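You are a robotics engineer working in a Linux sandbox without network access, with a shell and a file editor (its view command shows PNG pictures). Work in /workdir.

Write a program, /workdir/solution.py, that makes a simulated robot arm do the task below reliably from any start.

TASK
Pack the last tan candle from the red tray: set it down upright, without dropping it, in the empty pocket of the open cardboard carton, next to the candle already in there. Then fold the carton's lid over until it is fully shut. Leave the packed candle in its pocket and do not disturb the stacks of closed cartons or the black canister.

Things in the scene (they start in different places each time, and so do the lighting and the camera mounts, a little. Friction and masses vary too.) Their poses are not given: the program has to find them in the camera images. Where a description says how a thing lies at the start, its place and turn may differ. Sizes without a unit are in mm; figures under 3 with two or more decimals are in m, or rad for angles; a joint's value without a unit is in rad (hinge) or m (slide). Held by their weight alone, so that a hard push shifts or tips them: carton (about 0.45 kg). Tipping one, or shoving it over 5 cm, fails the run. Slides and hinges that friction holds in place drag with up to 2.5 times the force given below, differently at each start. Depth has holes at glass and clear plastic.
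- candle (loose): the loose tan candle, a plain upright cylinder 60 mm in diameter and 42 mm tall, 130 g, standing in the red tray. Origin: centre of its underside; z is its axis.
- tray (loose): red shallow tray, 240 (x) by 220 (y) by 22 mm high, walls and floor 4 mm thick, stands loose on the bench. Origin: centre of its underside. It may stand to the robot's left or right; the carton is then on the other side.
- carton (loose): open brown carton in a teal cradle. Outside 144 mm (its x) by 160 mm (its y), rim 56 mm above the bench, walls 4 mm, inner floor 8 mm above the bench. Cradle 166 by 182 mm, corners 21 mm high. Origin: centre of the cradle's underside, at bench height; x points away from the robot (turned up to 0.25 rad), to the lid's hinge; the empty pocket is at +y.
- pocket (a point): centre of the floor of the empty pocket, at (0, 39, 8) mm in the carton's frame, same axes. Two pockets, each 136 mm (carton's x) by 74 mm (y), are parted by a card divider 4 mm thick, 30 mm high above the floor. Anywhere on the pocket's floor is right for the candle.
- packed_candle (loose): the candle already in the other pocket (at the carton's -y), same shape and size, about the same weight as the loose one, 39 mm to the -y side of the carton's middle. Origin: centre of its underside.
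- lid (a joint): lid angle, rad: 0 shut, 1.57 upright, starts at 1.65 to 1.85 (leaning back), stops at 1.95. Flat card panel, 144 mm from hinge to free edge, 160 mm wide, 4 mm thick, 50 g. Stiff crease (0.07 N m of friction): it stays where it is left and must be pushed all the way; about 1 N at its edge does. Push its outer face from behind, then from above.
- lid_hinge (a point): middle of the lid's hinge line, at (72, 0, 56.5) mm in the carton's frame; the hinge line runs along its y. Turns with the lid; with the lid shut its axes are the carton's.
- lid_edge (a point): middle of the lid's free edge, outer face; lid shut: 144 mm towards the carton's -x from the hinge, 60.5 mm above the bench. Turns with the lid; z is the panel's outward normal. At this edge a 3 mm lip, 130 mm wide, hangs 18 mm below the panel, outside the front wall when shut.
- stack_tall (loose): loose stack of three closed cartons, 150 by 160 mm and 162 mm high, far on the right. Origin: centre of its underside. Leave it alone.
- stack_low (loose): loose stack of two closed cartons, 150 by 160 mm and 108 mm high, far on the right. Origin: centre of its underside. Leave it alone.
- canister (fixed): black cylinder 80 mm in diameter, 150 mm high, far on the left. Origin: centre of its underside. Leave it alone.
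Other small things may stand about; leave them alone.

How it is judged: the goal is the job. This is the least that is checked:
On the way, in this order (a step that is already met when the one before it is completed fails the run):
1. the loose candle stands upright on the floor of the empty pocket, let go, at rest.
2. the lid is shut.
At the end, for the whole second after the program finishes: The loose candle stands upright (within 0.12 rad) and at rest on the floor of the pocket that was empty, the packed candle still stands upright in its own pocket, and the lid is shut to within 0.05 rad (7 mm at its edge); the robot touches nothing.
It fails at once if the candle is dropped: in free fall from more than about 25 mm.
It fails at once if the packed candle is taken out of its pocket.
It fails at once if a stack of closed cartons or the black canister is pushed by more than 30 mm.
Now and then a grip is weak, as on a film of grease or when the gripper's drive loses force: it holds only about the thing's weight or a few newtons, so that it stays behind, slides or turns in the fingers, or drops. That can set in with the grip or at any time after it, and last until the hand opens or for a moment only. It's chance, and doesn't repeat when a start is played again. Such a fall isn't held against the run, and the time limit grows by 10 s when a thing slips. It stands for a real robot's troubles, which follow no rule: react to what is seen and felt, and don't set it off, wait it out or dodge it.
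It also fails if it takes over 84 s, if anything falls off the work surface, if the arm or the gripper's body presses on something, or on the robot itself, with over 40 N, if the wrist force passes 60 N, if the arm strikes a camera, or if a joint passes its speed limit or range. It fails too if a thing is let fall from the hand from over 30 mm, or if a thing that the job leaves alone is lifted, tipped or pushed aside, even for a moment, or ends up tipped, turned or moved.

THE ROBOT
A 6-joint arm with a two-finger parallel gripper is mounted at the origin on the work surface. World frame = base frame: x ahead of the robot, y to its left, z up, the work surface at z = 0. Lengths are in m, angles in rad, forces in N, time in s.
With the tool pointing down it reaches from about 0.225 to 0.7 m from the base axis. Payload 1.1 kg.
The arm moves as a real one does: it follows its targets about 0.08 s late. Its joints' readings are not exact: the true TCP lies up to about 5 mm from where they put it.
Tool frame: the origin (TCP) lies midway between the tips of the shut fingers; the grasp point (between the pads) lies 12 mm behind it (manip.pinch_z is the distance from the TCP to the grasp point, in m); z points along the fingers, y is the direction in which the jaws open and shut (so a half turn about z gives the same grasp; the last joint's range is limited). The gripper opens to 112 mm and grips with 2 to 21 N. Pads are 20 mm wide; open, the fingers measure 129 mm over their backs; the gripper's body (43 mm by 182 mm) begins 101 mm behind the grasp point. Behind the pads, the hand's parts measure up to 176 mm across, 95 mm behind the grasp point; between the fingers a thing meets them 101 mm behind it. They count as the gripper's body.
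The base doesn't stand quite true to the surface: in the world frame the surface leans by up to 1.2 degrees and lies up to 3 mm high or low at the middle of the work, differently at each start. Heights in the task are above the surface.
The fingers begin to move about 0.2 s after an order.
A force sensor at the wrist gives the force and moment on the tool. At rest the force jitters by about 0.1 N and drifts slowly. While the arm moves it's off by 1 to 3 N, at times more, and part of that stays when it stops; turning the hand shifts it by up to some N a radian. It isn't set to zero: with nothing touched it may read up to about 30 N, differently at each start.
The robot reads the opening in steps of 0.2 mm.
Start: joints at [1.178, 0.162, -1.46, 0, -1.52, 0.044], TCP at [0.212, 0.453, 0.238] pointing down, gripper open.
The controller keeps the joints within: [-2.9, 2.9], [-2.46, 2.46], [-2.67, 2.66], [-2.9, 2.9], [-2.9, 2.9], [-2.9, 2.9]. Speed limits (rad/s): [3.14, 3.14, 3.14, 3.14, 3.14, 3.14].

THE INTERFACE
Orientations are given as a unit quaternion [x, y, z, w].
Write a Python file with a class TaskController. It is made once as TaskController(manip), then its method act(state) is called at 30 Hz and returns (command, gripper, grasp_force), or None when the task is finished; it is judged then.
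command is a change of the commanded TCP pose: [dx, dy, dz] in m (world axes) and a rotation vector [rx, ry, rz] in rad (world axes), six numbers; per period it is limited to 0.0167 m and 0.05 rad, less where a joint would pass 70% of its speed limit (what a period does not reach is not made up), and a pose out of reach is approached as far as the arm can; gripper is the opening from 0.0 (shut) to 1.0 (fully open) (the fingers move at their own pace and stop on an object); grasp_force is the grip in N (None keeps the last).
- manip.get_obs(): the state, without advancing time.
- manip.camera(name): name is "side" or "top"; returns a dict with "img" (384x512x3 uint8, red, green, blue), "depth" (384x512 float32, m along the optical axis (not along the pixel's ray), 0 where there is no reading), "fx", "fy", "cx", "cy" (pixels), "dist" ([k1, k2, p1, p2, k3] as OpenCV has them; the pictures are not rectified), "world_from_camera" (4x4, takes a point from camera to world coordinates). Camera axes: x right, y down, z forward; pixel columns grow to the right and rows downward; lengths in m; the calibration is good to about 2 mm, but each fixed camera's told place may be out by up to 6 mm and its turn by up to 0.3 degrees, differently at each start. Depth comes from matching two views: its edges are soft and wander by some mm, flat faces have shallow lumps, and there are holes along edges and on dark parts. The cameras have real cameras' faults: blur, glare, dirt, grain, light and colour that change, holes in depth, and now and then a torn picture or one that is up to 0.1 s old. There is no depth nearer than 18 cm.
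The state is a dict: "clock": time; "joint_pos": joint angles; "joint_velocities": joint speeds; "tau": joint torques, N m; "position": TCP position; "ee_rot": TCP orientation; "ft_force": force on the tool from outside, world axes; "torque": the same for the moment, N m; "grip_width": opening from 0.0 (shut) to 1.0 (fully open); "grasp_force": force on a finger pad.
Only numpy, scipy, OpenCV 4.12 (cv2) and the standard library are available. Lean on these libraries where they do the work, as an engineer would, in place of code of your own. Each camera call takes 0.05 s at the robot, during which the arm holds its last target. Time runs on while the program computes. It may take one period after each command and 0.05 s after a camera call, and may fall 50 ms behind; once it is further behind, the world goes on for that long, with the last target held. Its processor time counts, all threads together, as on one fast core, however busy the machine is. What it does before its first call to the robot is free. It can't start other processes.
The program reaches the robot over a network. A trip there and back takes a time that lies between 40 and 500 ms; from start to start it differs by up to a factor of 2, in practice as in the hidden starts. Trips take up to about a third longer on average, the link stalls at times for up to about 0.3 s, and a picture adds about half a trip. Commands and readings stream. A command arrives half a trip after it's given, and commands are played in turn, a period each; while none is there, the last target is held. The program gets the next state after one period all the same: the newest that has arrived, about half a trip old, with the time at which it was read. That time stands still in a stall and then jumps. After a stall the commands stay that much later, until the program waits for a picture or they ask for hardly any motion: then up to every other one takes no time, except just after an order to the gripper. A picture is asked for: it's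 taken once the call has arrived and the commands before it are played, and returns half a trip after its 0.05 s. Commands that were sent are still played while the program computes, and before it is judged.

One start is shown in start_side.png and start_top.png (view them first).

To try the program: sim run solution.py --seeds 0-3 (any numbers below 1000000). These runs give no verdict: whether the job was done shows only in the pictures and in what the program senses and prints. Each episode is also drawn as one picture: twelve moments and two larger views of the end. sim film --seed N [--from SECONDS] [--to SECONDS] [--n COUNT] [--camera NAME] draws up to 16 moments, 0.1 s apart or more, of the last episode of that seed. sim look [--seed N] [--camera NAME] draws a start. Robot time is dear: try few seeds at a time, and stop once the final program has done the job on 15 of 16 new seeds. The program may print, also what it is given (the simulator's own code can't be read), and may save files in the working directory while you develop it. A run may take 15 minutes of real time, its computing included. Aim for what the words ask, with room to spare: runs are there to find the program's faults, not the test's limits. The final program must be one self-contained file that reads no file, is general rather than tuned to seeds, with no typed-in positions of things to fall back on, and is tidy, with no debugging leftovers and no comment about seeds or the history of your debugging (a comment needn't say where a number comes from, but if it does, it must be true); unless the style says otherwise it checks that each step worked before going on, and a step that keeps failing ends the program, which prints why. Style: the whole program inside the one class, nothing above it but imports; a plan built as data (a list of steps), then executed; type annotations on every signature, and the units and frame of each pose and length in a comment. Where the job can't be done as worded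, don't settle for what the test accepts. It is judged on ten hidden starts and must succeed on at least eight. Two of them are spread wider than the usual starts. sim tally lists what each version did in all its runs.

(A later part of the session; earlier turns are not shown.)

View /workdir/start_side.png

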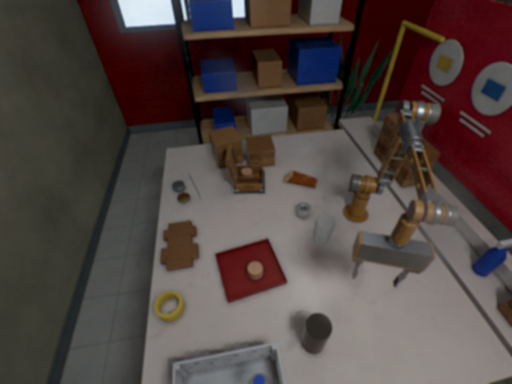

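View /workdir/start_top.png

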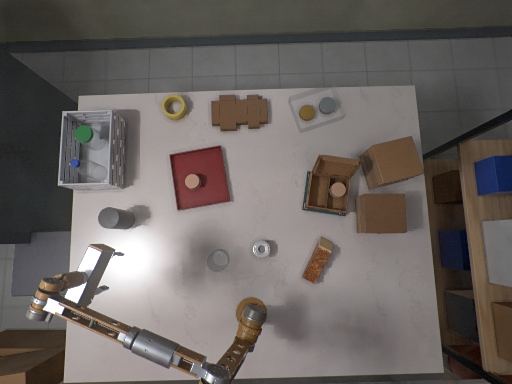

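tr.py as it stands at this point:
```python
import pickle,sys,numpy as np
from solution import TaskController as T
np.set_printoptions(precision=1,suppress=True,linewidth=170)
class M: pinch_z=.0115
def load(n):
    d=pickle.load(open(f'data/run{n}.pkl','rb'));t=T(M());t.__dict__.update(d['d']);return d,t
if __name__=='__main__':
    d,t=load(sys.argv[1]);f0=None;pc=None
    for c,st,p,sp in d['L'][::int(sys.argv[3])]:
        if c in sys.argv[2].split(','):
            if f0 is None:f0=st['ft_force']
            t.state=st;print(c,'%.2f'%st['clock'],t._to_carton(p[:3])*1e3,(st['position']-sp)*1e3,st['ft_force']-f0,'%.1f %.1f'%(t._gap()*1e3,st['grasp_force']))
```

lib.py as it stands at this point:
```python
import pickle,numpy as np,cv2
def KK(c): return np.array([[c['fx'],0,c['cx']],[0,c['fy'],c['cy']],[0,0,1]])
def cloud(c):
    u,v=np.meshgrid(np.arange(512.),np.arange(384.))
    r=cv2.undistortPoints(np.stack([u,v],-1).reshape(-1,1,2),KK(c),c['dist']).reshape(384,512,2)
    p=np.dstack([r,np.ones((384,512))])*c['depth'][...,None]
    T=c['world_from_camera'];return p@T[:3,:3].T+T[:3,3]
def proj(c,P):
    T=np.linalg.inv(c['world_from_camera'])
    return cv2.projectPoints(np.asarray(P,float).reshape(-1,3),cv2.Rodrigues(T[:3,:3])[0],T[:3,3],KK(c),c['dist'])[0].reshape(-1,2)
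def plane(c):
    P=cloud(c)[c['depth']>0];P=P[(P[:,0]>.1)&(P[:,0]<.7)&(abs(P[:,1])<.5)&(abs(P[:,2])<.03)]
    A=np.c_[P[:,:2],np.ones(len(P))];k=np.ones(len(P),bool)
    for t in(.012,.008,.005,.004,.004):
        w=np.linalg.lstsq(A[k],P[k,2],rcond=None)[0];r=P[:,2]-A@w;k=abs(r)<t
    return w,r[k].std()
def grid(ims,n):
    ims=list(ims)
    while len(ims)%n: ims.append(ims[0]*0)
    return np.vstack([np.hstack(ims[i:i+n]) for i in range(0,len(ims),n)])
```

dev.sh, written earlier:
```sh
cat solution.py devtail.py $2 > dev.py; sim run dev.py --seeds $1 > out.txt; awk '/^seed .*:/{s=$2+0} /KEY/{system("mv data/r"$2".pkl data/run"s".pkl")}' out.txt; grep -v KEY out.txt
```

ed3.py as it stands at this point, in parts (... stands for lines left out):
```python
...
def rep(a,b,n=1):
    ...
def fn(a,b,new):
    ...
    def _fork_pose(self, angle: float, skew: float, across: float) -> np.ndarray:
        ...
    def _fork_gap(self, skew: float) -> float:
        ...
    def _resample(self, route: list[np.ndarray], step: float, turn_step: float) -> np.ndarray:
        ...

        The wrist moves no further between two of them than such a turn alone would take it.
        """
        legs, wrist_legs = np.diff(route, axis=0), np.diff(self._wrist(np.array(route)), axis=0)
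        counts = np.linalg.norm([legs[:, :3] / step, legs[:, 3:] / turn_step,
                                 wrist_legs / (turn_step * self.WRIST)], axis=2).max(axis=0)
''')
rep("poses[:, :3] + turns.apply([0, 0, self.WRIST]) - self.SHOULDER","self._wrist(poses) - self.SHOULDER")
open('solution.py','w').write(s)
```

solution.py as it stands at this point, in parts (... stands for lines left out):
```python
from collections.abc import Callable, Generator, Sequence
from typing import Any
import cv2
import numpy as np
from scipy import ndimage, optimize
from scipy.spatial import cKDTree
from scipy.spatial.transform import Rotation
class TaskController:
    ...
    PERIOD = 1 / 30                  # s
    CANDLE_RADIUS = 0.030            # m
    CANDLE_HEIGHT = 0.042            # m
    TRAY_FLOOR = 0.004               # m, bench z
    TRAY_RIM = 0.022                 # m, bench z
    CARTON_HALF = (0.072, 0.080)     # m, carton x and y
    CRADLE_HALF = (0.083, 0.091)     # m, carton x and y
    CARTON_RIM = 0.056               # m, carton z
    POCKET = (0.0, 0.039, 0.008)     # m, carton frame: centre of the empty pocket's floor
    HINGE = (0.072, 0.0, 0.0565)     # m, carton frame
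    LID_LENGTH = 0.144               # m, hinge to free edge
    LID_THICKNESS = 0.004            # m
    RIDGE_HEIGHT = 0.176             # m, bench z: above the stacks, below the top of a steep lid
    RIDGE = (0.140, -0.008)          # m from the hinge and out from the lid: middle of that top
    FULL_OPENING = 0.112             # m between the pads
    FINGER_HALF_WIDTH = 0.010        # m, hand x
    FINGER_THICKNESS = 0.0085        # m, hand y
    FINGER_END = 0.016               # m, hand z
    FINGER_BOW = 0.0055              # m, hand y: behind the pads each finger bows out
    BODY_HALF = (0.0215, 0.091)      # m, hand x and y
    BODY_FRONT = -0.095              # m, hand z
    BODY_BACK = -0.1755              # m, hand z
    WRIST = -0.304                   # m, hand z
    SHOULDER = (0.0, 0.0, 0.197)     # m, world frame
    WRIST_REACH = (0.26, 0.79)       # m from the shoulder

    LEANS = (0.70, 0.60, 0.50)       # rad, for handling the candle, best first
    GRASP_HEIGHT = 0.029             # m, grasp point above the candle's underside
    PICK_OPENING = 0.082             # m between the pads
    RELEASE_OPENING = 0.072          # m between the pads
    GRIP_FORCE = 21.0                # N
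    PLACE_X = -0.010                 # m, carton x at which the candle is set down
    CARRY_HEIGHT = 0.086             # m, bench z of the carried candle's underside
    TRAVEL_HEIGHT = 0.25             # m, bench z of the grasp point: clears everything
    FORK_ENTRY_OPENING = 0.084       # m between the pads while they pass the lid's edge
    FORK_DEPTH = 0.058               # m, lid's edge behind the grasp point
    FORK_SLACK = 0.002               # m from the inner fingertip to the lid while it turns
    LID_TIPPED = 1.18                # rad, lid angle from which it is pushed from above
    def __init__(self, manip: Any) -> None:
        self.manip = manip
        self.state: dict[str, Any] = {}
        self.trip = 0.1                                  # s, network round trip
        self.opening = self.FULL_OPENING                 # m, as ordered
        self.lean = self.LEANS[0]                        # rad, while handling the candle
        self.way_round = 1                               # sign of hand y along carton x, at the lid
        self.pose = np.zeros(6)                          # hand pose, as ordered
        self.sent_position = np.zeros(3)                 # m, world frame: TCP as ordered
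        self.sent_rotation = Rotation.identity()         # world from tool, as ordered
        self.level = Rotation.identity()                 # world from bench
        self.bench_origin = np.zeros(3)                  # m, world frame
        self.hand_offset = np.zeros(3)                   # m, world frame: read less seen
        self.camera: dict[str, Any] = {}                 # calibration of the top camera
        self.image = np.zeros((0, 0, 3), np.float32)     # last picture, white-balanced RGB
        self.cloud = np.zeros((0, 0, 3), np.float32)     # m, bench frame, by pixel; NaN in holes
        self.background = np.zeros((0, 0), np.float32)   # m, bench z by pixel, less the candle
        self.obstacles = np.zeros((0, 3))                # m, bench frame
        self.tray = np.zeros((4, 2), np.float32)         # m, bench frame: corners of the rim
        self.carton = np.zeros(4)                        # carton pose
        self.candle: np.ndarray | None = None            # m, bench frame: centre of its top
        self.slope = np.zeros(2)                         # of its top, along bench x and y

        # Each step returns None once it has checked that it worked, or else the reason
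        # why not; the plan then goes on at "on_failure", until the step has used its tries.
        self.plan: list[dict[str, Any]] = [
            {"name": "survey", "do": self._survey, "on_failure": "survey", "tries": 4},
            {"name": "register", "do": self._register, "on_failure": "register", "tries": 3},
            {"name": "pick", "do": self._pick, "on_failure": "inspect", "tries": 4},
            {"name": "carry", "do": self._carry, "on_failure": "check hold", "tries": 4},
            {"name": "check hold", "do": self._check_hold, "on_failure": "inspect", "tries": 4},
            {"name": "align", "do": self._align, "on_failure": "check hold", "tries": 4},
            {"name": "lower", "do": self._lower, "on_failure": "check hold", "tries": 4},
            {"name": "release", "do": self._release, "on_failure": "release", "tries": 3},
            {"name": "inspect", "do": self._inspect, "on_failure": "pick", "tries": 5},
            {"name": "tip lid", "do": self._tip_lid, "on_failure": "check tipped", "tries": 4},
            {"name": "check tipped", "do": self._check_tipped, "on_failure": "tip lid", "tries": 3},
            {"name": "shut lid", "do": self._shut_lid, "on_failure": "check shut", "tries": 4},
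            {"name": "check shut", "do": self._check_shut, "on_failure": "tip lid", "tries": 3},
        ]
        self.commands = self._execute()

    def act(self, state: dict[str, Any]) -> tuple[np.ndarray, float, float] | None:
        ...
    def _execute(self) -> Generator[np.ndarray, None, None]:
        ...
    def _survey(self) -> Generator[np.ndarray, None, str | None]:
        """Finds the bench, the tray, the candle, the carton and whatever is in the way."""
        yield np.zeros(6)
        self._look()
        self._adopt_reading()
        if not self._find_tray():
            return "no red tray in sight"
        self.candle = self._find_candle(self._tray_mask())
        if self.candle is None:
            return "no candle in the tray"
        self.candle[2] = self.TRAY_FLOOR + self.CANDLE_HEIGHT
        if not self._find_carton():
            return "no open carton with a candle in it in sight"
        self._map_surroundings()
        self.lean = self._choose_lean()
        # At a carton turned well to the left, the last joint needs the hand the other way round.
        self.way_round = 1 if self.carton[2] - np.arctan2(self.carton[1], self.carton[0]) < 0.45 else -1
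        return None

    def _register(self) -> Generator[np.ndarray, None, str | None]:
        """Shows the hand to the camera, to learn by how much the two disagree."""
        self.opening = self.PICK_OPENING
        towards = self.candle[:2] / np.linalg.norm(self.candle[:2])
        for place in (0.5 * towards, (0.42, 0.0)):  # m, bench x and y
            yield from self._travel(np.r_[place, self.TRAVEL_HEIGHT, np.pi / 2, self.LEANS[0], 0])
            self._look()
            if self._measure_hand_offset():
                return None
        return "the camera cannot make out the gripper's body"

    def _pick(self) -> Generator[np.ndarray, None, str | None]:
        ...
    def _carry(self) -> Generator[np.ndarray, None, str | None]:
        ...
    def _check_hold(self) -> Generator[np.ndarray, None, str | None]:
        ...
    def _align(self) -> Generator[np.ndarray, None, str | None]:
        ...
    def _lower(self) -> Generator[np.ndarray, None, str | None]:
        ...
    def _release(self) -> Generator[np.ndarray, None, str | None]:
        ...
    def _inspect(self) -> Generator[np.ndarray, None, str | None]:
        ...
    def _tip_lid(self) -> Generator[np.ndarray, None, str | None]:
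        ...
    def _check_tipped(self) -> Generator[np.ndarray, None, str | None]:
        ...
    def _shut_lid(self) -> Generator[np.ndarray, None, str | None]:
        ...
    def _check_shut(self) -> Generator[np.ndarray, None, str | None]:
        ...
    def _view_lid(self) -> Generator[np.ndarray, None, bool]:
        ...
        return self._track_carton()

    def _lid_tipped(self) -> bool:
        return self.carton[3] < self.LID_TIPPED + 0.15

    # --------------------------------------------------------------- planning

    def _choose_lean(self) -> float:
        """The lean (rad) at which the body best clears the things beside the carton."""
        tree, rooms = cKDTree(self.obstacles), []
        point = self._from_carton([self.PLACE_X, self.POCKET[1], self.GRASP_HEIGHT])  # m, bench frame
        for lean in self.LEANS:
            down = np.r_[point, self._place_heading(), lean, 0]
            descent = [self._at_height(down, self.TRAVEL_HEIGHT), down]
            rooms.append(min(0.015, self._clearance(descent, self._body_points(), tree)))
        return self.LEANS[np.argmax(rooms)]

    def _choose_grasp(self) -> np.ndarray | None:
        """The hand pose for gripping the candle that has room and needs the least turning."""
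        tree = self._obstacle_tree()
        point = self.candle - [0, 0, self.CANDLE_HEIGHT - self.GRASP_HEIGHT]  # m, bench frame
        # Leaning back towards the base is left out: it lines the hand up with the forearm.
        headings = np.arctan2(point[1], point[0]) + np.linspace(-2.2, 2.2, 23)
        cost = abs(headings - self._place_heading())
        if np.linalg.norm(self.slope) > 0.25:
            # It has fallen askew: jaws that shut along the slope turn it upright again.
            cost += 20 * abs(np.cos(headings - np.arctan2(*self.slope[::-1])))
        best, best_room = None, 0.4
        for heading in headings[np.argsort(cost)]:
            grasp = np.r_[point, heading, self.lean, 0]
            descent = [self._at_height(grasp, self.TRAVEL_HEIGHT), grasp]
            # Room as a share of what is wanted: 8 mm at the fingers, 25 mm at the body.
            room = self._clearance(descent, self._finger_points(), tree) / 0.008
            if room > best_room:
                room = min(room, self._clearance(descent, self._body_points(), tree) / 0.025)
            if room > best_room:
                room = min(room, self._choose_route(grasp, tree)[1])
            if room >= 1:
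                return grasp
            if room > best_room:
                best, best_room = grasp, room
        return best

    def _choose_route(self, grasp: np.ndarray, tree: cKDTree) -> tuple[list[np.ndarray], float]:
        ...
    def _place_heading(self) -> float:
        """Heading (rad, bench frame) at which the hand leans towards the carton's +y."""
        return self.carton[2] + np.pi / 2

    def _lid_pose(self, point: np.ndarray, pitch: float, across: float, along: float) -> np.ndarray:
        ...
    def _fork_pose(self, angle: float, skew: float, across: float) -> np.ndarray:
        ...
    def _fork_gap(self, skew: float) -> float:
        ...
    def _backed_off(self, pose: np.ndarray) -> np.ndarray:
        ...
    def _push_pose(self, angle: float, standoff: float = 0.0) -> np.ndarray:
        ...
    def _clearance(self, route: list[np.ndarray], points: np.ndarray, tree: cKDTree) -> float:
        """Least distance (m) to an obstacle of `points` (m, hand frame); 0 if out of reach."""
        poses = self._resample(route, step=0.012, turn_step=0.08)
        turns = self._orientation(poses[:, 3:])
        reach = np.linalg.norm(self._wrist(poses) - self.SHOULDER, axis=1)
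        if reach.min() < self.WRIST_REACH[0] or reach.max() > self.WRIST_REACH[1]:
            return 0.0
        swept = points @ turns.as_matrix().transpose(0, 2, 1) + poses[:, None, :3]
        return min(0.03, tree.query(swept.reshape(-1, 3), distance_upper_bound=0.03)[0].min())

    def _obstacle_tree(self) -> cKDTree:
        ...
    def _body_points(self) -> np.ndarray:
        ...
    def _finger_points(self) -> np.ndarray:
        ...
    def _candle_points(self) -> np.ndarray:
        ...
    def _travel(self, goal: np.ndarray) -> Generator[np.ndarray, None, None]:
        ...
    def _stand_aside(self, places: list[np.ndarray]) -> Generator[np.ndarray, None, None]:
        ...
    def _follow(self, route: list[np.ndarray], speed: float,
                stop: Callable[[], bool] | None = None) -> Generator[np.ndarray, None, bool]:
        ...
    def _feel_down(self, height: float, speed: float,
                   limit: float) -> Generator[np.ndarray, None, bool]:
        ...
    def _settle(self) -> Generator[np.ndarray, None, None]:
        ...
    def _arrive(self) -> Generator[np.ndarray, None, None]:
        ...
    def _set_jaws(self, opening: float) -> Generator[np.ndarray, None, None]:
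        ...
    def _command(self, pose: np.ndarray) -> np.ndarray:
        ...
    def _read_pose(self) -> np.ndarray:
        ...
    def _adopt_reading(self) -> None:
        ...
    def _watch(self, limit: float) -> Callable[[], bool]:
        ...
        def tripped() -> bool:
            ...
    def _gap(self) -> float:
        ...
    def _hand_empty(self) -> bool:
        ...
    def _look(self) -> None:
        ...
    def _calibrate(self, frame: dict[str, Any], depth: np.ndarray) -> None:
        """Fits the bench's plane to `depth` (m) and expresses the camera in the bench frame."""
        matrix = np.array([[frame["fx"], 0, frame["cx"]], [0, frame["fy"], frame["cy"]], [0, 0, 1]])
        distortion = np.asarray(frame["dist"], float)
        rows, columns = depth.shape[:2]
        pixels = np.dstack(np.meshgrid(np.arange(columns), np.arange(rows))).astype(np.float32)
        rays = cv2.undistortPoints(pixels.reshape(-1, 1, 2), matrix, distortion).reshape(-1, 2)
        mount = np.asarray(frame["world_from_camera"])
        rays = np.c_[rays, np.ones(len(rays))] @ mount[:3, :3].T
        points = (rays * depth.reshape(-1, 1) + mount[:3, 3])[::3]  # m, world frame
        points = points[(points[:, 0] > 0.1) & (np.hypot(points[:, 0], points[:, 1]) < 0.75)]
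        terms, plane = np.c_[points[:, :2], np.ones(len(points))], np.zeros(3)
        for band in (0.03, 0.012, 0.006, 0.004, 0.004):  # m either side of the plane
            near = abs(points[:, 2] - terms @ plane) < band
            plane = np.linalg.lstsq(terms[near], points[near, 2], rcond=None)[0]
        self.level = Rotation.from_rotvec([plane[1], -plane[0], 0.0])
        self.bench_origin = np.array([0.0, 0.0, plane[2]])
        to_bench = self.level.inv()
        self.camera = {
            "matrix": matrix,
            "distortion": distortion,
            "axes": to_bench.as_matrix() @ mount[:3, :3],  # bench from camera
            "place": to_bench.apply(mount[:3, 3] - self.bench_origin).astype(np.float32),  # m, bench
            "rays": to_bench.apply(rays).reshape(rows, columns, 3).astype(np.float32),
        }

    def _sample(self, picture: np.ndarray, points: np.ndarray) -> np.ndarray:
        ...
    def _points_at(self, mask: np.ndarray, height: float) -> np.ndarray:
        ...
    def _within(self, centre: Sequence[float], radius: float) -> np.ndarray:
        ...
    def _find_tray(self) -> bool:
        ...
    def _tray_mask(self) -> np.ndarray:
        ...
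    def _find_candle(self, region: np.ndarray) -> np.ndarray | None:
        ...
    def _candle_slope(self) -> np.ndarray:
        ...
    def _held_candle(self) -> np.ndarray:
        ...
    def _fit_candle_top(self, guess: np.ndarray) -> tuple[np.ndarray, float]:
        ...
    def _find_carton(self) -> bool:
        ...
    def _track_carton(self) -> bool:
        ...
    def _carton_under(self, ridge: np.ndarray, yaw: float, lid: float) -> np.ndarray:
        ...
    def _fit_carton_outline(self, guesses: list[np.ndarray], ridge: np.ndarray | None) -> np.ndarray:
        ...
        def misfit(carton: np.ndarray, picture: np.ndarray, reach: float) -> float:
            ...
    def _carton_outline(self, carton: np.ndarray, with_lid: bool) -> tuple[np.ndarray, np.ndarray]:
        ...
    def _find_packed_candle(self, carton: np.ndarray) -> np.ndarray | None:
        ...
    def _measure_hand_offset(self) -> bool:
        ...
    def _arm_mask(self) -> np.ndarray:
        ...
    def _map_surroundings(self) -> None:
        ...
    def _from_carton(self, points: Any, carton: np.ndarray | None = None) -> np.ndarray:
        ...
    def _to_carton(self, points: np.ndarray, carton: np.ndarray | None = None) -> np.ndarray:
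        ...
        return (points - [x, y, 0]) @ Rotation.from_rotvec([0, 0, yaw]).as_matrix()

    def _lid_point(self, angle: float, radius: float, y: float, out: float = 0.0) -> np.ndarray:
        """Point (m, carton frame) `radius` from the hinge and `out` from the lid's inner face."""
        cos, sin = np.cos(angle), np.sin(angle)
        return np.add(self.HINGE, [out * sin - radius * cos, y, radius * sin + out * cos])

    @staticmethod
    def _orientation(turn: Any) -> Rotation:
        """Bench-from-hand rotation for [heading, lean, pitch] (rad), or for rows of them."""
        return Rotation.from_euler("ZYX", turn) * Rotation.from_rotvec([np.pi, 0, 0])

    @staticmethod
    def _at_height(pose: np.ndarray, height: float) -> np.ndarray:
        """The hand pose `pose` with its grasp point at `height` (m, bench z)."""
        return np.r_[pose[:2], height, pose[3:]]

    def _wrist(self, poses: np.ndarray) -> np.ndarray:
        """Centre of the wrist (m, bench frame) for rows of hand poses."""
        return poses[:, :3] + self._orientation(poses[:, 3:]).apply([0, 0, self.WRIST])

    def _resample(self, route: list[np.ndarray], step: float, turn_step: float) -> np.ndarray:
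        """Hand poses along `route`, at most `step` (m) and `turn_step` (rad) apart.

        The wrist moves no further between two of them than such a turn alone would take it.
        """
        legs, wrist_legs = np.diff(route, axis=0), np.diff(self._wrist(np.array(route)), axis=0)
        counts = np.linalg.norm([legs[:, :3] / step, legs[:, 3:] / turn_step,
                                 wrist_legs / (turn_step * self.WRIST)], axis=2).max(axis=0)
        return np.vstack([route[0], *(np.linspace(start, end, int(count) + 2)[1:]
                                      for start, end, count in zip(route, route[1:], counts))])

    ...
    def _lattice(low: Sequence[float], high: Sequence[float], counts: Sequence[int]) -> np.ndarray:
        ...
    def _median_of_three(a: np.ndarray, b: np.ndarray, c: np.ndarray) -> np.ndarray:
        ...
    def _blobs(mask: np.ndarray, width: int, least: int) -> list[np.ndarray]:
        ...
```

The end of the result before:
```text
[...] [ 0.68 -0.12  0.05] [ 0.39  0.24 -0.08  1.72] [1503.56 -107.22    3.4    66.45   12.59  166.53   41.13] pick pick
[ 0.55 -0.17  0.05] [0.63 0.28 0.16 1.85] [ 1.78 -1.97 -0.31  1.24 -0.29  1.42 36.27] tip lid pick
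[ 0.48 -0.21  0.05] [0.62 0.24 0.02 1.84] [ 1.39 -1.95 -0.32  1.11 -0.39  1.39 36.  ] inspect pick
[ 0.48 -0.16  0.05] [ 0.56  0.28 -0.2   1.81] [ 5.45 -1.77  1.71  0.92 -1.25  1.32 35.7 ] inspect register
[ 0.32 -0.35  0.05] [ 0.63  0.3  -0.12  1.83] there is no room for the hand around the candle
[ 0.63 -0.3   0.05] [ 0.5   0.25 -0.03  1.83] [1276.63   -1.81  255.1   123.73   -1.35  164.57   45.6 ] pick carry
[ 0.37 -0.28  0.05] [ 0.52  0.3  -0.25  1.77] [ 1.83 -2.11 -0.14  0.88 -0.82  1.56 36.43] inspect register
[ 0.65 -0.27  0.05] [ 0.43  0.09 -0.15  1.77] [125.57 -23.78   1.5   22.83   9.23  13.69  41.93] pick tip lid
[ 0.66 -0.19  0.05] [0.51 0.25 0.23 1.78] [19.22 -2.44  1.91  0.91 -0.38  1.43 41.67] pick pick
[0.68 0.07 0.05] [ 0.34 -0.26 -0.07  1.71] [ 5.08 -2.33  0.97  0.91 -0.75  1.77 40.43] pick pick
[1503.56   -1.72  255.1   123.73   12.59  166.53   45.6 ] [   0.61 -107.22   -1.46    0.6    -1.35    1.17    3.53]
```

```bash
cd /workdir; cat ed0.py - > ed4.py <<'E'
fn("    LEANS =","    GRASP_HEIGHT",'''    # Ways to hold the candle in the pocket with the fingers inside its walls and the body beside
    # the lid, best first: heading past the carton's +y, and lean (both rad).
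    HOLDS = ((0.0, 0.70), (0.15, 0.55), (0.30, 0.40), (0.45, 0.25))
''')
rep("WRIST_REACH = (0.26, 0.79) ","WRIST_REACH = (0.24, 0.80) ")
rep("        self.lean = self.LEANS[0]                        # rad, while handling the candle","        self.twist, self.lean = self.HOLDS[0]            # rad, the hold in use")
rep("self.LEANS[0], 0])","self.HOLDS[0][1], 0])")
rep("self.lean = self._choose_lean()","self.twist, self.lean = self._choose_hold()")
fn("    def _choose_lean(","    def _choose_grasp(",'''    def _choose_hold(self) -> tuple[float, float]:
        """The first of HOLDS that is in reach and clears the things beside the carton."""
        tree, rooms = cKDTree(self.obstacles), []
        point = self._from_carton([self.PLACE_X, self.POCKET[1], self.GRASP_HEIGHT])  # m, bench frame
        for twist, lean in self.HOLDS:
            down = np.r_[point, self.carton[2] + np.pi / 2 + twist, lean, 0]
            descent = [self._at_height(down, self.TRAVEL_HEIGHT), down]
            room = min(0.015, self._clearance(descent, self._body_points(), tree))  # m
            rooms.append(room if self._can_lift_at(down) else -lean)
        return self.HOLDS[np.argmax(rooms)]

''')
rep('''            descent = [self._at_height(grasp, self.TRAVEL_HEIGHT), grasp]
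''','''            if not self._can_lift_at(grasp):
                continue
            descent = [self._at_height(grasp, self.TRAVEL_HEIGHT), grasp]
''')
rep('''at which the hand leans towards the carton's +y."""
        return self.carton[2] + np.pi / 2
''','''of the hand as it sets the candle down."""
        return self.carton[2] + np.pi / 2 + self.twist

    def _can_lift_at(self, pose: np.ndarray) -> bool:
        """Whether the arm reaches the carrying height straight above the hand pose, with 10 mm to spare."""
        wrist = self._wrist(self._at_height(pose, self.CARRY_HEIGHT + self.GRASP_HEIGHT)[None])
        return np.linalg.norm(wrist) < self.WRIST_REACH[1] - 0.01
''')
rep('''        reach = np.linalg.norm(self._wrist(poses) - self.SHOULDER, axis=1)
        if reach.min() < self.WRIST_REACH[0] or reach.max() > self.WRIST_REACH[1]:''','''        if np.linalg.norm(self._wrist(poses), axis=1).min() < self.WRIST_REACH[0]:''')
rep("0 if out of reach","0 if too near the base")
rep('''Centre of the wrist (m, bench frame) for''','''Centre of the wrist (m from the shoulder, bench axes) for''')
rep(".apply([0, 0, self.WRIST])\n",".apply([0, 0, self.WRIST]) - self.SHOULDER\n")
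rep('''would take it.
''','''would take it.
        Poses beyond the arm's reach are drawn in towards the base, at their own height.
''')
fn("        return np.vstack([route[0]","\n    @staticmethod",'''        poses = np.vstack([route[0], *(np.linspace(start, end, int(count) + 2)[1:]
                                       for start, end, count in zip(route, route[1:], counts))])
        wrist = self._wrist(poses)
        share = np.sqrt(self.WRIST_REACH[1] ** 2 - wrist[:, 2]) / np.hypot(wrist[:, 0], wrist[:, 1])
        poses[:, :2] -= wrist[:, :2] * np.maximum(0.0, 1 - share)[:, None]
        return poses
'''.replace("wrist[:, 2])","wrist[:, 2] ** 2)"))
open('solution.py','w').write(s)
E
python3 ed4.py; OMP_NUM_THREADS=1 python3 kin2.py; OMP_NUM_THREADS=1 python3 off.py | awk '{print}' | cut -c1-70,115-170 | grep -v " 0.7 "
```

```text
[ 1.78 -1.72 -0.42  1.24 -0.25  2.75 44.47] [ 0.73 -2.53 -1.46  0.6  -0.87  1.17 31.17]
-0.1472785159457093 1.7801718886192972
```

```bash
cd /workdir; cat > inj2.py <<'E'

class TaskController(TaskController):
    def _choose_hold(s): return s.HOLDS[3 if s.carton[1]>.25 else 1 if s.carton[1]>0 else 2]
    def _register(s):
        s.way_round=-1 if s.carton[1]<0 else 1
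        return (yield from super()._register())
E
F='register\|check hold\|release\|drawn\|carry hand'
sh dev.sh 13,20,6 inj2.py | grep -v "$F"; sh dev.sh 11,22,23 | grep -v "$F"
```

```text
seed 13: ran (48.48 s, 0.52 s of it while the program computed)
  peaks (forces smoothed over 0.04 s; joint_speed as a share of its limit): {'wrist_N': 6.34, 'joint_speed': 0.31}
  printed:
    0.4 survey hand [-375.4  143.2  245.1] cand [  36.6 -513.7   46. ] off [0. 0. 0.] gap 112.1 F 0.0 [ 569.3  278.9  -86.5 1685.2]
    10.2 pick hand [  36.4 -514.2   33.2] cand [  36.6 -513.7   46. ] off [ 2.3 -7.1 -0.3] gap 59.6 F 21.0 
    16.4 align hand [-12.7  40.1 116.3] cand [ -9.5  38.4 129.3] off [ 1.2 -4.7 -1.3] gap 59.6 F 21.0 
    19.9 lower hand [-12.5  40.1  38.4] cand [ -9.5  38.4 129.3] off [ 1.2 -4.7 -1.3] gap 59.6 F 21.0 
    24.0 inspect hand [-335.1   72.6  250.1] cand [-10.7  42.4  50.4] off [ 1.2 -4.7 -1.3] gap 72.1 F 0.0 [ 568.8  278.7  -86.3 1685.6]
    33.7 tip lid hand [-17.7  -0.9 201.4] cand [-10.7  42.4  50.4] off [ 1.2 -4.7 -1.3] gap 84.0 F 0.0 
    37.0 check tipped hand [-339.2   62.   249.9] cand [-13.5  43.2  50.4] off [ 1.2 -4.7 -1.3] gap 84.0 F 0.0 [ 570.   277.3 -121.5 1190.3]
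    44.0 shut lid hand [-31.7   0.5  78.8] cand [-13.5  43.2  50.4] off [ 1.2 -4.7 -1.3] gap 0.4 F 2.5 
    47.0 check shut hand [-339.4   58.9  249.9] cand [-14.7  42.4  50.4] off [ 1.2 -4.7 -1.3] gap 0.4 F 0.0 [ 571.1  278.  -127.     0.2]
    Done: the candle is packed and the lid is shut.
seed 20: ran (47.43 s, 0.59 s of it while the program computed)
  peaks (forces smoothed over 0.04 s; joint_speed as a share of its limit): {'wrist_N': 6.1, 'joint_speed': 0.3}
  printed:
    0.4 survey hand [-185.7  275.7  247.3] cand [  98.5 -500.8   46. ] off [0. 0. 0.] gap 112.1 F 0.0 [ 407.4  178.4   25.2 1649.4]
    10.1 pick hand [  98.5 -500.7   33.2] cand [  98.5 -500.8   46. ] off [  6.4  -2.6 -13. ] gap 59.8 F 21.0 
    17.4 align hand [-11.2  41.8 113.6] cand [-10.2  40.8 124.2] off [  6.9   3.8 -11.6] gap 59.8 F 21.0 
    21.2 lower hand [-10.8  41.8  36.8] cand [-10.2  40.8 124.2] off [  6.9   3.8 -11.6] gap 59.8 F 21.0 
    24.8 inspect hand [-143.8  194.3  250.3] cand [-11.6  40.   47.7] off [  6.9   3.8 -11.6] gap 72.1 F 0.0 [ 407.9  178.7   30.7 1649.4]
    33.4 tip lid hand [-17.2   0.4 202.4] cand [-11.6  40.   47.7] off [  6.9   3.8 -11.6] gap 84.0 F 0.0 
    35.8 check tipped hand [-146.7  194.9  250.1] cand [-12.   41.   47.7] off [  6.9   3.8 -11.6] gap 84.0 F 0.0 [ 408.   177.6   21.6 1217.9]
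    42.9 shut lid hand [-31.6   0.6  75.2] cand [-12.   41.   47.7] off [  6.9   3.8 -11.6] gap 0.4 F 2.4 
    45.9 check shut hand [-147.8  192.   250. ] cand [-12.2  40.5  47.7] off [  6.9   3.8 -11.6] gap 0.4 F 0.0 [407.6 177.9   9.1  -2. ]
    Done: the candle is packed and the lid is shut.
seed 6: ran (46.4 s, 0.65 s of it while the program computed)
  peaks (forces smoothed over 0.04 s; joint_speed as a share of its limit): {'wrist_N': 5.96, 'joint_speed': 0.32}
  printed:
    0.4 survey hand [-297.6  694.8  248.3] cand [194.7 405.   46. ] off [0. 0. 0.] gap 112.1 F 0.0 [ 442.6 -263.7  -87.8 1707.5]
    8.9 pick hand [194.6 404.8  33.3] cand [194.7 405.   46. ] off [ 9.  -3.3  3.3] gap 59.6 F 21.0 
    14.1 align hand [ -3.8  31.3 117.2] cand [ -9.5  38.9 121.8] off [ 2.2 -0.7  1.9] gap 59.1 F 21.0 
    17.6 lower hand [-3.8 30.2 45.5] cand [ -9.5  38.9 121.8] off [ 2.2 -0.7  1.9] gap 59.1 F 21.0 
    21.3 inspect hand [-18.8 268.4 249.5] cand [-10.6  37.5  47.7] off [ 2.2 -0.7  1.9] gap 72.1 F 0.0 [ 443.5 -263.3  -91.1 1704.4]
    32.6 tip lid hand [-16.6  -0.4 205.2] cand [-10.6  37.5  47.7] off [ 2.2 -0.7  1.9] gap 84.0 F 0.0 
    35.1 check tipped hand [-10.6 269.7 249.5] cand [-9.3 38.  47.7] off [ 2.2 -0.7  1.9] gap 84.0 F 0.0 [ 443.3 -263.5  -61.  1191.7]
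    41.9 shut lid hand [-32.4  -0.6  76. ] cand [-9.3 38.  47.7] off [ 2.2 -0.7  1.9] gap 0.4 F 2.5 
    44.8 check shut hand [ -8.8 270.5 249.5] cand [-9.4 38.8 47.7] off [ 2.2 -0.7  1.9] gap 0.4 F 0.0 [ 443.7 -264.2  -52.7   -6.8]
    Done: the candle is packed and the lid is shut.
3 run
seed 11: ran (45.88 s, 0.59 s of it while the program computed)
  peaks (forces smoothed over 0.04 s; joint_speed as a share of its limit): {'wrist_N': 7.94, 'joint_speed': 0.35}
  printed:
    0.4 survey hand [-492.8  625.4  248. ] cand [-351.   491.7   46. ] off [0. 0. 0.] gap 112.1 F 0.0 [ 545.3 -271.8 -237.1 1750. ]
    7.8 pick hand [-351.1  491.8   32.9] cand [-351.   491.7   46. ] off [ 6.8  2.3 -8.9] gap 59.8 F 21.0 
    14.0 align hand [-13.1  38.9 115.4] cand [-10.7  37.4 124.9] off [14.  -6.9 -9.2] gap 59.8 F 21.0 
    17.8 lower hand [-12.5  39.4  39.3] cand [-10.7  37.4 124.9] off [14.  -6.9 -9.2] gap 59.8 F 21.0 
    21.7 inspect hand [-167.6  278.   250.2] cand [-10.6  38.6  49.3] off [14.  -6.9 -9.2] gap 72.1 F 0.0 [ 545.2 -271.5 -240.3 1747.2]
    30.7 tip lid hand [-15.1   0.4 206. ] cand [-10.6  38.6  49.3] off [14.  -6.9 -9.2] gap 84.0 F 0.0 
    33.5 check tipped hand [-168.4  279.1  249.9] cand [-11.9  38.3  49.3] off [14.  -6.9 -9.2] gap 84.0 F 0.0 [ 546.7 -271.5 -237.4 1222.8]
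    41.0 shut lid hand [-30.5   0.7  76. ] cand [-11.9  38.3  49.3] off [14.  -6.9 -9.2] gap 0.4 F 2.8 
    44.4 check shut hand [-169.   280.3  249.9] cand [-14.4  38.6  49.3] off [14.  -6.9 -9.2] gap 0.4 F 0.0 [ 549.4 -272.3 -229.7   -5. ]
    Done: the candle is packed and the lid is shut.
seed 22: ran (48.78 s, 0.52 s of it while the program computed)
  peaks (forces smoothed over 0.04 s; joint_speed as a share of its limit): {'wrist_N': 6.2, 'joint_speed': 0.32}
  printed:
    0.5 survey hand [-248.1  214.2  237.5] cand [-133.6 -546.4   46. ] off [0. 0. 0.] gap 112.1 F 0.0 [ 481.3  271.4  125.3 1693.9]
    10.6 pick hand [-133.9 -546.5   33. ] cand [-133.6 -546.4   46. ] off [  8.9  -4.6 -14. ] gap 59.8 F 21.0 
    17.3 align hand [-13.2  38.6 114.2] cand [ -9.1  39.1 126.6] off [  9.3   5.1 -13.3] gap 59.8 F 21.0 
    21.3 lower hand [-12.8  37.9  35.2] cand [ -9.1  39.1 126.6] off [  9.3   5.1 -13.3] gap 59.8 F 21.0 
    25.3 inspect hand [-245.3  152.7  250.3] cand [-9.4 37.9 50.3] off [  9.3   5.1 -13.3] gap 72.1 F 0.0 [ 481.1  271.4  123.  1696.6]
    34.3 tip lid hand [-15.1   0.2 205.3] cand [-9.4 37.9 50.3] off [  9.3   5.1 -13.3] gap 84.0 F 0.0 
    36.8 check tipped hand [-250.   149.1  250. ] cand [-11.8  39.2  50.3] off [  9.3   5.1 -13.3] gap 84.0 F 0.0 [ 482.9  270.   101.9 1194.9]
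    44.2 shut lid hand [-31.3  -0.2  73.8] cand [-11.8  39.2  50.3] off [  9.3   5.1 -13.3] gap 0.4 F 2.4 
    47.3 check shut hand [-252.7  140.3  250. ] cand [-13.5  36.8  50.3] off [  9.3   5.1 -13.3] gap 0.4 F 0.0 [483.5 272.2  79.6 -15.1]
    Done: the candle is packed and the lid is shut.
seed 23: ran (46.42 s, 0.57 s of it while the program computed)
  peaks (forces smoothed over 0.04 s; joint_speed as a share of its limit): {'wrist_N': 6.35, 'joint_speed': 0.34}
  printed:
    0.5 survey hand [-458.8  574.5  249.5] cand [-234.4  352.9   46. ] off [0. 0. 0.] gap 112.1 F 0.0 [ 539.7 -209.9 -214.3 1823.4]
    8.9 pick hand [-234.5  352.9   33. ] cand [-234.4  352.9   46. ] off [ 2.3  2.7 -2.3] gap 59.6 F 21.0 
    14.2 align hand [-10.3  38.5 116.4] cand [-10.3  38.5 128. ] off [ 3.7  0.4 -3.6] gap 59.6 F 21.0 
    17.9 lower hand [-10.1  38.4  38.9] cand [-10.3  38.5 128. ] off [ 3.7  0.4 -3.6] gap 59.6 F 21.0 
    22.0 inspect hand [-155.3  260.9  250.2] cand [-8.3 37.8 49.2] off [ 3.7  0.4 -3.6] gap 72.1 F 0.0 [ 537.5 -208.8 -220.1 1844.5]
    31.4 tip lid hand [-15.   -0.  205.4] cand [-8.3 37.8 49.2] off [ 3.7  0.4 -3.6] gap 84.0 F 0.0 
    34.3 check tipped hand [-156.7  261.1  249.9] cand [-10.7  38.4  49.2] off [ 3.7  0.4 -3.6] gap 84.0 F 0.0 [ 539.7 -210.  -218.1 1179.5]
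    41.6 shut lid hand [-31.7  -0.1  76.9] cand [-10.7  38.4  49.2] off [ 3.7  0.4 -3.6] gap 0.4 F 2.3 
    44.9 check shut hand [-142.9  266.   250. ] cand [-3.7 39.5 49.2] off [ 3.7  0.4 -3.6] gap 0.4 F 0.0 [ 533.9 -209.6 -188.    -0.7]
    Done: the candle is packed and the lid is shut.
3 run
```

```bash
cd /workdir; python3 tr.py 6 carry 4 | cut -c1-12,50-; cat > inj.py <<'E'

class TaskController(TaskController):
    done=False;until=0
    def act(s,st):
        o=super().act(st)
        if o and not s.done and s.cur in('carry','align'):
            p=s._read_pose();c=s._to_carton(p[:3]);k=s.carton
            if abs(k[0]-.556)<.003: go=cv2.pointPolygonTest(s.tray,(float(p[0]),float(p[1])),True)<55 and np.hypot(*(p-s.candle)[:2])>.06
            elif abs(k[0]-.507)<.003: go=c[1]>-.11
            elif abs(k[0]-.522)<.003: go=c[1]<.14
            else: go=s.cur=='align' or c[1]<.045
            if go: s.done=True; s.until=st['clock']+.25; print('INJECT')
        if o and st['clock']<s.until: o=(o[0],.6,o[2])
        return o
E
sh dev.sh 2,3,15,17 inj.py | grep -v 'register\|check hold\|release\|drawn\|carry hand'
cat > vi.py <<'E'
from tr import *
from lib import *
ims=[]
for n in sys.argv[2:]:
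    d,t=load(n)
    for nm in sys.argv[1].split(','):
        V=[v for v in d['V'] if v[0]==nm.strip('-')]
        if not V: continue
        v=V[-1 if nm[0]=='-' else 0]
        u,w=cv2.projectPoints((t._from_carton([[0.01,0,.05]])-t.camera['place'])@t.camera['axes'],np.zeros(3),np.zeros(3),t.camera['matrix'],t.camera['distortion'])[0].ravel().astype(int)
        h,S=(40,240) if len(sys.argv)>9 else (80,480)
        im=cv2.resize(v[2][w-h:w+h,u-h:u+h,::-1].astype('f4').clip(0,255).astype('u1'),(S,S),interpolation=cv2.INTER_CUBIC);cv2.putText(im,n,(4,16),0,.5,(0,255,0));ims.append(im)
cv2.imwrite('a.png',grid(ims,1920//S))
E
python3 vi.py inspect 2 3 15 17
```

View /workdir/a.png

```text
carry 8.95 [0. 0. 0.] 59.6 21.0
carry 9.08 [ 0.1 -0.2  0.1] 59.6 21.0
carry 9.22 [] [ 0.9 -1.3 -2.6] 59.6 21.0
carry 9.35 [] [ 1.7  0.7 -4. ] 59.6 21.0
carry 9.48 [] [ 0.6  1.5 -2.7] 59.6 21.0
carry 9.62 [] [ 0.8 -0.  -0.8] 59.6 21.0
carry 9.75 [ 0.3 -0.4 -1.2] 59.6 21.0
carry 9.88 [ 1.   1.7 -2.3] 59.6 21.0
carry 10.02 [ 0.1  0.3 -2.2] 59.6 21.0
carry 10.15 [ 1.7 -0.2 -0.8] 59.6 21.0
carry 10.28 [ 0.7 -0.2 -1.9] 59.6 21.0
carry 10.42 [-1.   0.4 -3.1] 59.6 21.0
carry 10.55 [ 1.6  1.  -2.3] 59.6 21.0
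carry 10.68 [ 1.1 -1.4 -4.3] 59.8 13.5
carry 10.82 [ 1.  -0.8 -2.9] 59.1 21.0
carry 10.95 [-0.6 -0.8 -1.2] 59.1 21.0
carry 11.08 [ 0.   0.  -1.5] 59.1 21.0
carry 11.22 [ 1.9 -0.5 -1.2] 59.1 21.0
carry 11.35 [ 0.6  0.9 -2.1] 59.1 21.0
carry 11.48 [-0.   0.  -0.5] 59.1 21.0
carry 11.62 [ 0.3  0.3 -0.4] 59.1 21.0
carry 11.75 [ 2.  -0.6 -1.6] 59.1 21.0
carry 11.88 [ 0.3 -0.9 -0.6] 59.1 21.0
carry 12.02 [-0.2 -0.9 -1.4] 59.1 21.0
carry 12.15 [ 0.8  0.1 -1.7] 59.1 21.0
carry 12.28 [ 0.6 -0.7 -2.2] 59.1 21.0
carry 12.42 [ 0.2 -0.1 -1.8] 59.1 21.0
seed 2: stopped at 8.37 s: the program stopped with an error, or used up its computing time (8.37 s, 0.21 s of it while the program computed)
  peaks (forces smoothed over 0.04 s; joint_speed as a share of its limit): {'wrist_N': 1.17, 'joint_speed': 0.24}
  printed:
    Traceback (most recent call last):
      File "/workdir/dev.py", line 966, in act
        if abs(k[0]-.556)<.003: go=cv2.pointPolygonTest(s.tray,(float(p[0]),float(p[1])),True)<55 and np.hypot(*(p-s.candle)[:2])>.06
                                                                                                                 ~^~~~~~~~~
    ValueError: operands could not be broadcast together with shapes (6,) (3,) 
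    0.4 survey hand [-476.4  605.5  235.7] cand [-216.6  456.2   46. ] off [0. 0. 0.] gap 112.1 F 0.0 [ 556.7 -233.3 -202.7 1784.9]
    8.3 pick hand [-216.9  456.3   33. ] cand [-216.6  456.2   46. ] off [-1.5 -4.  -8.7] gap 59.6 F 21.0 
seed 3: ran (55.48 s, 0.64 s of it while the program computed)
  peaks (forces smoothed over 0.04 s; joint_speed as a share of its limit): {'wrist_N': 7.74, 'joint_speed': 0.33}
  printed:
    0.5 survey hand [-271.8  340.2  261.1] cand [ -95.6 -429.4   46. ] off [0. 0. 0.] gap 112.1 F 0.0 [ 507.3  129.    53.2 1819.9]
    10.1 pick hand [ -95.7 -429.4   33.1] cand [ -95.6 -429.4   46. ] off [ 2.6 -0.1  1. ] gap 59.6 F 21.0 
    INJECT
    13.8 s: step 'carry' failed: the candle slipped on the way.
    16.5 inspect hand [-182.5  202.2  250.2] cand [-54.6 -35.8  96.4] off [ 2.6 -0.1  1. ] gap 0.4 F 0.0 [ 507.5  129.    51.8 1813.9]
    16.5 s: step 'inspect' failed: the candle is not on the pocket's floor.
    22.3 pick hand [-54.3 -35.9  83.5] cand [-54.6 -35.8  96.4] off [-1.7 -1.7  2.1] gap 62.4 F 19.9 
    24.5 align hand [-15.4  38.5 113.4] cand [ -9.3  40.2 128. ] off [ 3.6 -1.   3.7] gap 62.4 F 19.9 
    27.8 lower hand [-15.   38.5  39.6] cand [ -9.3  40.2 128. ] off [ 3.6 -1.   3.7] gap 62.4 F 19.8 
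    31.6 inspect hand [-181.4  202.2  250.2] cand [-13.9  38.7  49. ] off [ 3.6 -1.   3.7] gap 72.1 F 0.0 [ 506.8  129.    52.2 1822.1]
    40.9 tip lid hand [-15.6   2.1 204. ] cand [-13.9  38.7  49. ] off [ 3.6 -1.   3.7] gap 84.0 F 0.0 
    43.5 check tipped hand [-178.5  201.6  250. ] cand [-7.7 39.4 49. ] off [ 3.6 -1.   3.7] gap 84.0 F 0.0 [ 500.1  127.8   38.1 1271. ]
    50.8 shut lid hand [-30.4  -0.1  77.2] cand [-7.7 39.4 49. ] off [ 3.6 -1.   3.7] gap 0.4 F 2.7 
    54.0 check shut hand [-184.4  200.8  250.1] cand [-12.1  39.4  49. ] off [ 3.6 -1.   3.7] gap 0.4 F 0.0 [504.2 127.8  31.1  -1. ]
    Done: the candle is packed and the lid is shut.
seed 15: ran (58.82 s, 0.47 s of it while the program computed)
  peaks (forces smoothed over 0.04 s; joint_speed as a share of its limit): {'wrist_N': 8.86, 'joint_speed': 0.24}
  printed:
    0.5 survey hand [-451.8  580.5  235.4] cand [-170.7  431.3   46. ] off [0. 0. 0.] gap 112.1 F 0.0 [ 511.6 -213.8 -240.6 1713.3]
    7.9 pick hand [-169.7  430.1   33. ] cand [-170.7  431.3   46. ] off [ 4.4 -3.7 -8.7] gap 59.8 F 11.8 
    8.8 s: step 'carry' failed: the candle slipped on the way.
    13.1 inspect hand [-577.7  534.   249. ] cand [-172.2  434.7   44.4] off [ 4.4 -3.7 -8.7] gap 0.4 F 0.0 [ 511.8 -213.8 -241.6 1709.6]
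    13.1 s: step 'inspect' failed: the candle is not on the pocket's floor.
    19.3 pick hand [-172.6  434.7   30.5] cand [-172.2  434.7   44.4] off [ 4.4 -3.7 -8.7] gap 59.6 F 21.0 
    INJECT
    23.4 align hand [-10.   40.5 114.7] cand [-172.2  434.7   44.4] off [ 4.4 -3.7 -8.7] gap 24.8 F 0.0 
    23.4 s: step 'align' failed: the candle slipped above the pocket.
    28.3 inspect hand [-574.7  535.9  249.1] cand [-9.7 28.3 62.1] off [ 4.4 -3.7 -8.7] gap 0.4 F 0.0 [ 510.9 -214.2 -239.6 1717. ]
    28.3 s: step 'inspect' failed: the candle is not on the pocket's floor.
    36.5 pick hand [-9.3 28.4 49.5] cand [-9.7 28.3 62.1] off [ 7.7 -7.7 -8.6] gap 59.3 F 21.0 
    40.3 align hand [ -8.8  43.8 113.9] cand [-10.5  38.2 128.5] off [ 8.2 -8.4 -7.6] gap 59.3 F 21.0 
    44.2 lower hand [ -8.9  43.7 113.9] cand [-10.5  38.2 128.5] off [ 8.2 -8.4 -7.6] gap 59.3 F 21.0 
    44.2 s: step 'lower' failed: the candle slipped or met something above the pocket's floor.
    44.7 align hand [ -7.1  43.6 112.7] cand [ -9.8  37.8 127.8] off [ 6.5 -7.9 -6.4] gap 59.3 F 21.0 
    48.6 lower hand [ -7.1  43.6 112.7] cand [ -9.8  37.8 127.8] off [ 6.5 -7.9 -6.4] gap 59.3 F 21.0 
    48.6 s: step 'lower' failed: the candle slipped or met something above the pocket's floor.
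    49.1 align hand [ -7.7  43.7 112.2] cand [ -9.5  38.1 126. ] off [ 7.1 -8.2 -6. ] gap 59.3 F 21.0 
    53.0 lower hand [ -7.7  43.7 112.3] cand [ -9.5  38.1 126. ] off [ 7.1 -8.2 -6. ] gap 59.3 F 21.0 
    53.0 s: step 'lower' failed: the candle slipped or met something above the pocket's floor.
    53.5 align hand [ -7.5  44.3 112.6] cand [-10.   37.5 127.5] off [ 6.7 -8.7 -6.4] gap 59.3 F 21.0 
    57.4 lower hand [ -7.5  44.3 112.7] cand [-10.   37.5 127.5] off [ 6.7 -8.7 -6.4] gap 59.3 F 21.0 
    57.4 s: step 'lower' failed: the candle slipped or met something above the pocket's floor.
    Giving up: 'lower' has failed 4 times.
seed 17: ran (55.99 s, 0.47 s of it while the program computed)
  peaks (forces smoothed over 0.04 s; joint_speed as a share of its limit): {'wrist_N': 9.84, 'joint_speed': 0.32}
  printed:
    0.4 survey hand [-361.1  644.1  234.9] cand [-110.8  494.7   46. ] off [0. 0. 0.] gap 112.1 F 0.0 [ 522.3 -212.5  -75.1 1781.9]
    8.8 pick hand [-110.8  494.6   33.1] cand [-110.8  494.7   46. ] off [ 9.9 -6.6  0.3] gap 59.8 F 21.0 
    INJECT
    12.7 s: step 'carry' failed: the candle slipped on the way.
    17.5 inspect hand [-501.8  624.1  250.1] cand [-14.6  35.7  67.7] off [ 9.9 -6.6  0.3] gap 0.4 F 0.0 [ 522.1 -213.6  -71.8 1779.6]
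    17.5 s: step 'inspect' failed: the candle is not on the pocket's floor.
    26.5 pick hand [-14.3  35.8  55. ] cand [-14.6  35.7  67.7] off [14.2 -6.9 -3.5] gap 63.5 F 20.2 
    36.3 align hand [ -4.4  28.4 113.2] cand [ -9.2  39.1 123.9] off [ 9.9 -9.9 -1.7] gap 63.5 F 20.0 
    39.9 lower hand [ -4.5  28.4 113.1] cand [ -9.2  39.1 123.9] off [ 9.9 -9.9 -1.7] gap 63.5 F 20.0 
    39.9 s: step 'lower' failed: the candle slipped or met something above the pocket's floor.
    40.4 align hand [ -7.9  29.2 112.8] cand [ -9.7  40.1 128.1] off [ 13.3 -11.   -1.4] gap 63.5 F 20.0 
    44.0 lower hand [ -7.9  29.3 112.8] cand [ -9.7  40.1 128.1] off [ 13.3 -11.   -1.4] gap 63.5 F 20.0 
    44.0 s: step 'lower' failed: the candle slipped or met something above the pocket's floor.
    44.5 align hand [ -8.1  28.7 113.1] cand [ -9.9  39.6 125. ] off [ 13.5 -10.4  -1.8] gap 63.5 F 20.0 
    48.1 lower hand [ -8.   29.  113.1] cand [ -9.9  39.6 125. ] off [ 13.5 -10.4  -1.8] gap 63.5 F 20.0 
    48.1 s: step 'lower' failed: the candle slipped or met something above the pocket's floor.
    51.0 align hand [ -5.7  30.  112.9] cand [ -9.4  39.8 125.1] off [ 11.1 -10.4  -1.5] gap 63.5 F 20.0 
    54.6 lower hand [ -5.7  30.4 112.9] cand [ -9.4  39.8 125.1] off [ 11.1 -10.4  -1.5] gap 63.5 F 20.0 
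    54.6 s: step 'lower' failed: the candle slipped or met something above the pocket's floor.
    Giving up: 'lower' has failed 4 times.
4 run
Traceback (most recent call last):
  File "/workdir/vi.py", line 5, in <module>
    d,t=load(n)
        ~~~~^^^
  File "/workdir/tr.py", line 6, in load
    d=pickle.load(open(f'data/run{n}.pkl','rb'));t=T(M());t.__dict__.update(d['d']);return d,t
                  ~~~~^^^^^^^^^^^^^^^^^^^^^^^^^
FileNotFoundError: [Errno 2] No such file or directory: 'data/run2.pkl'
```

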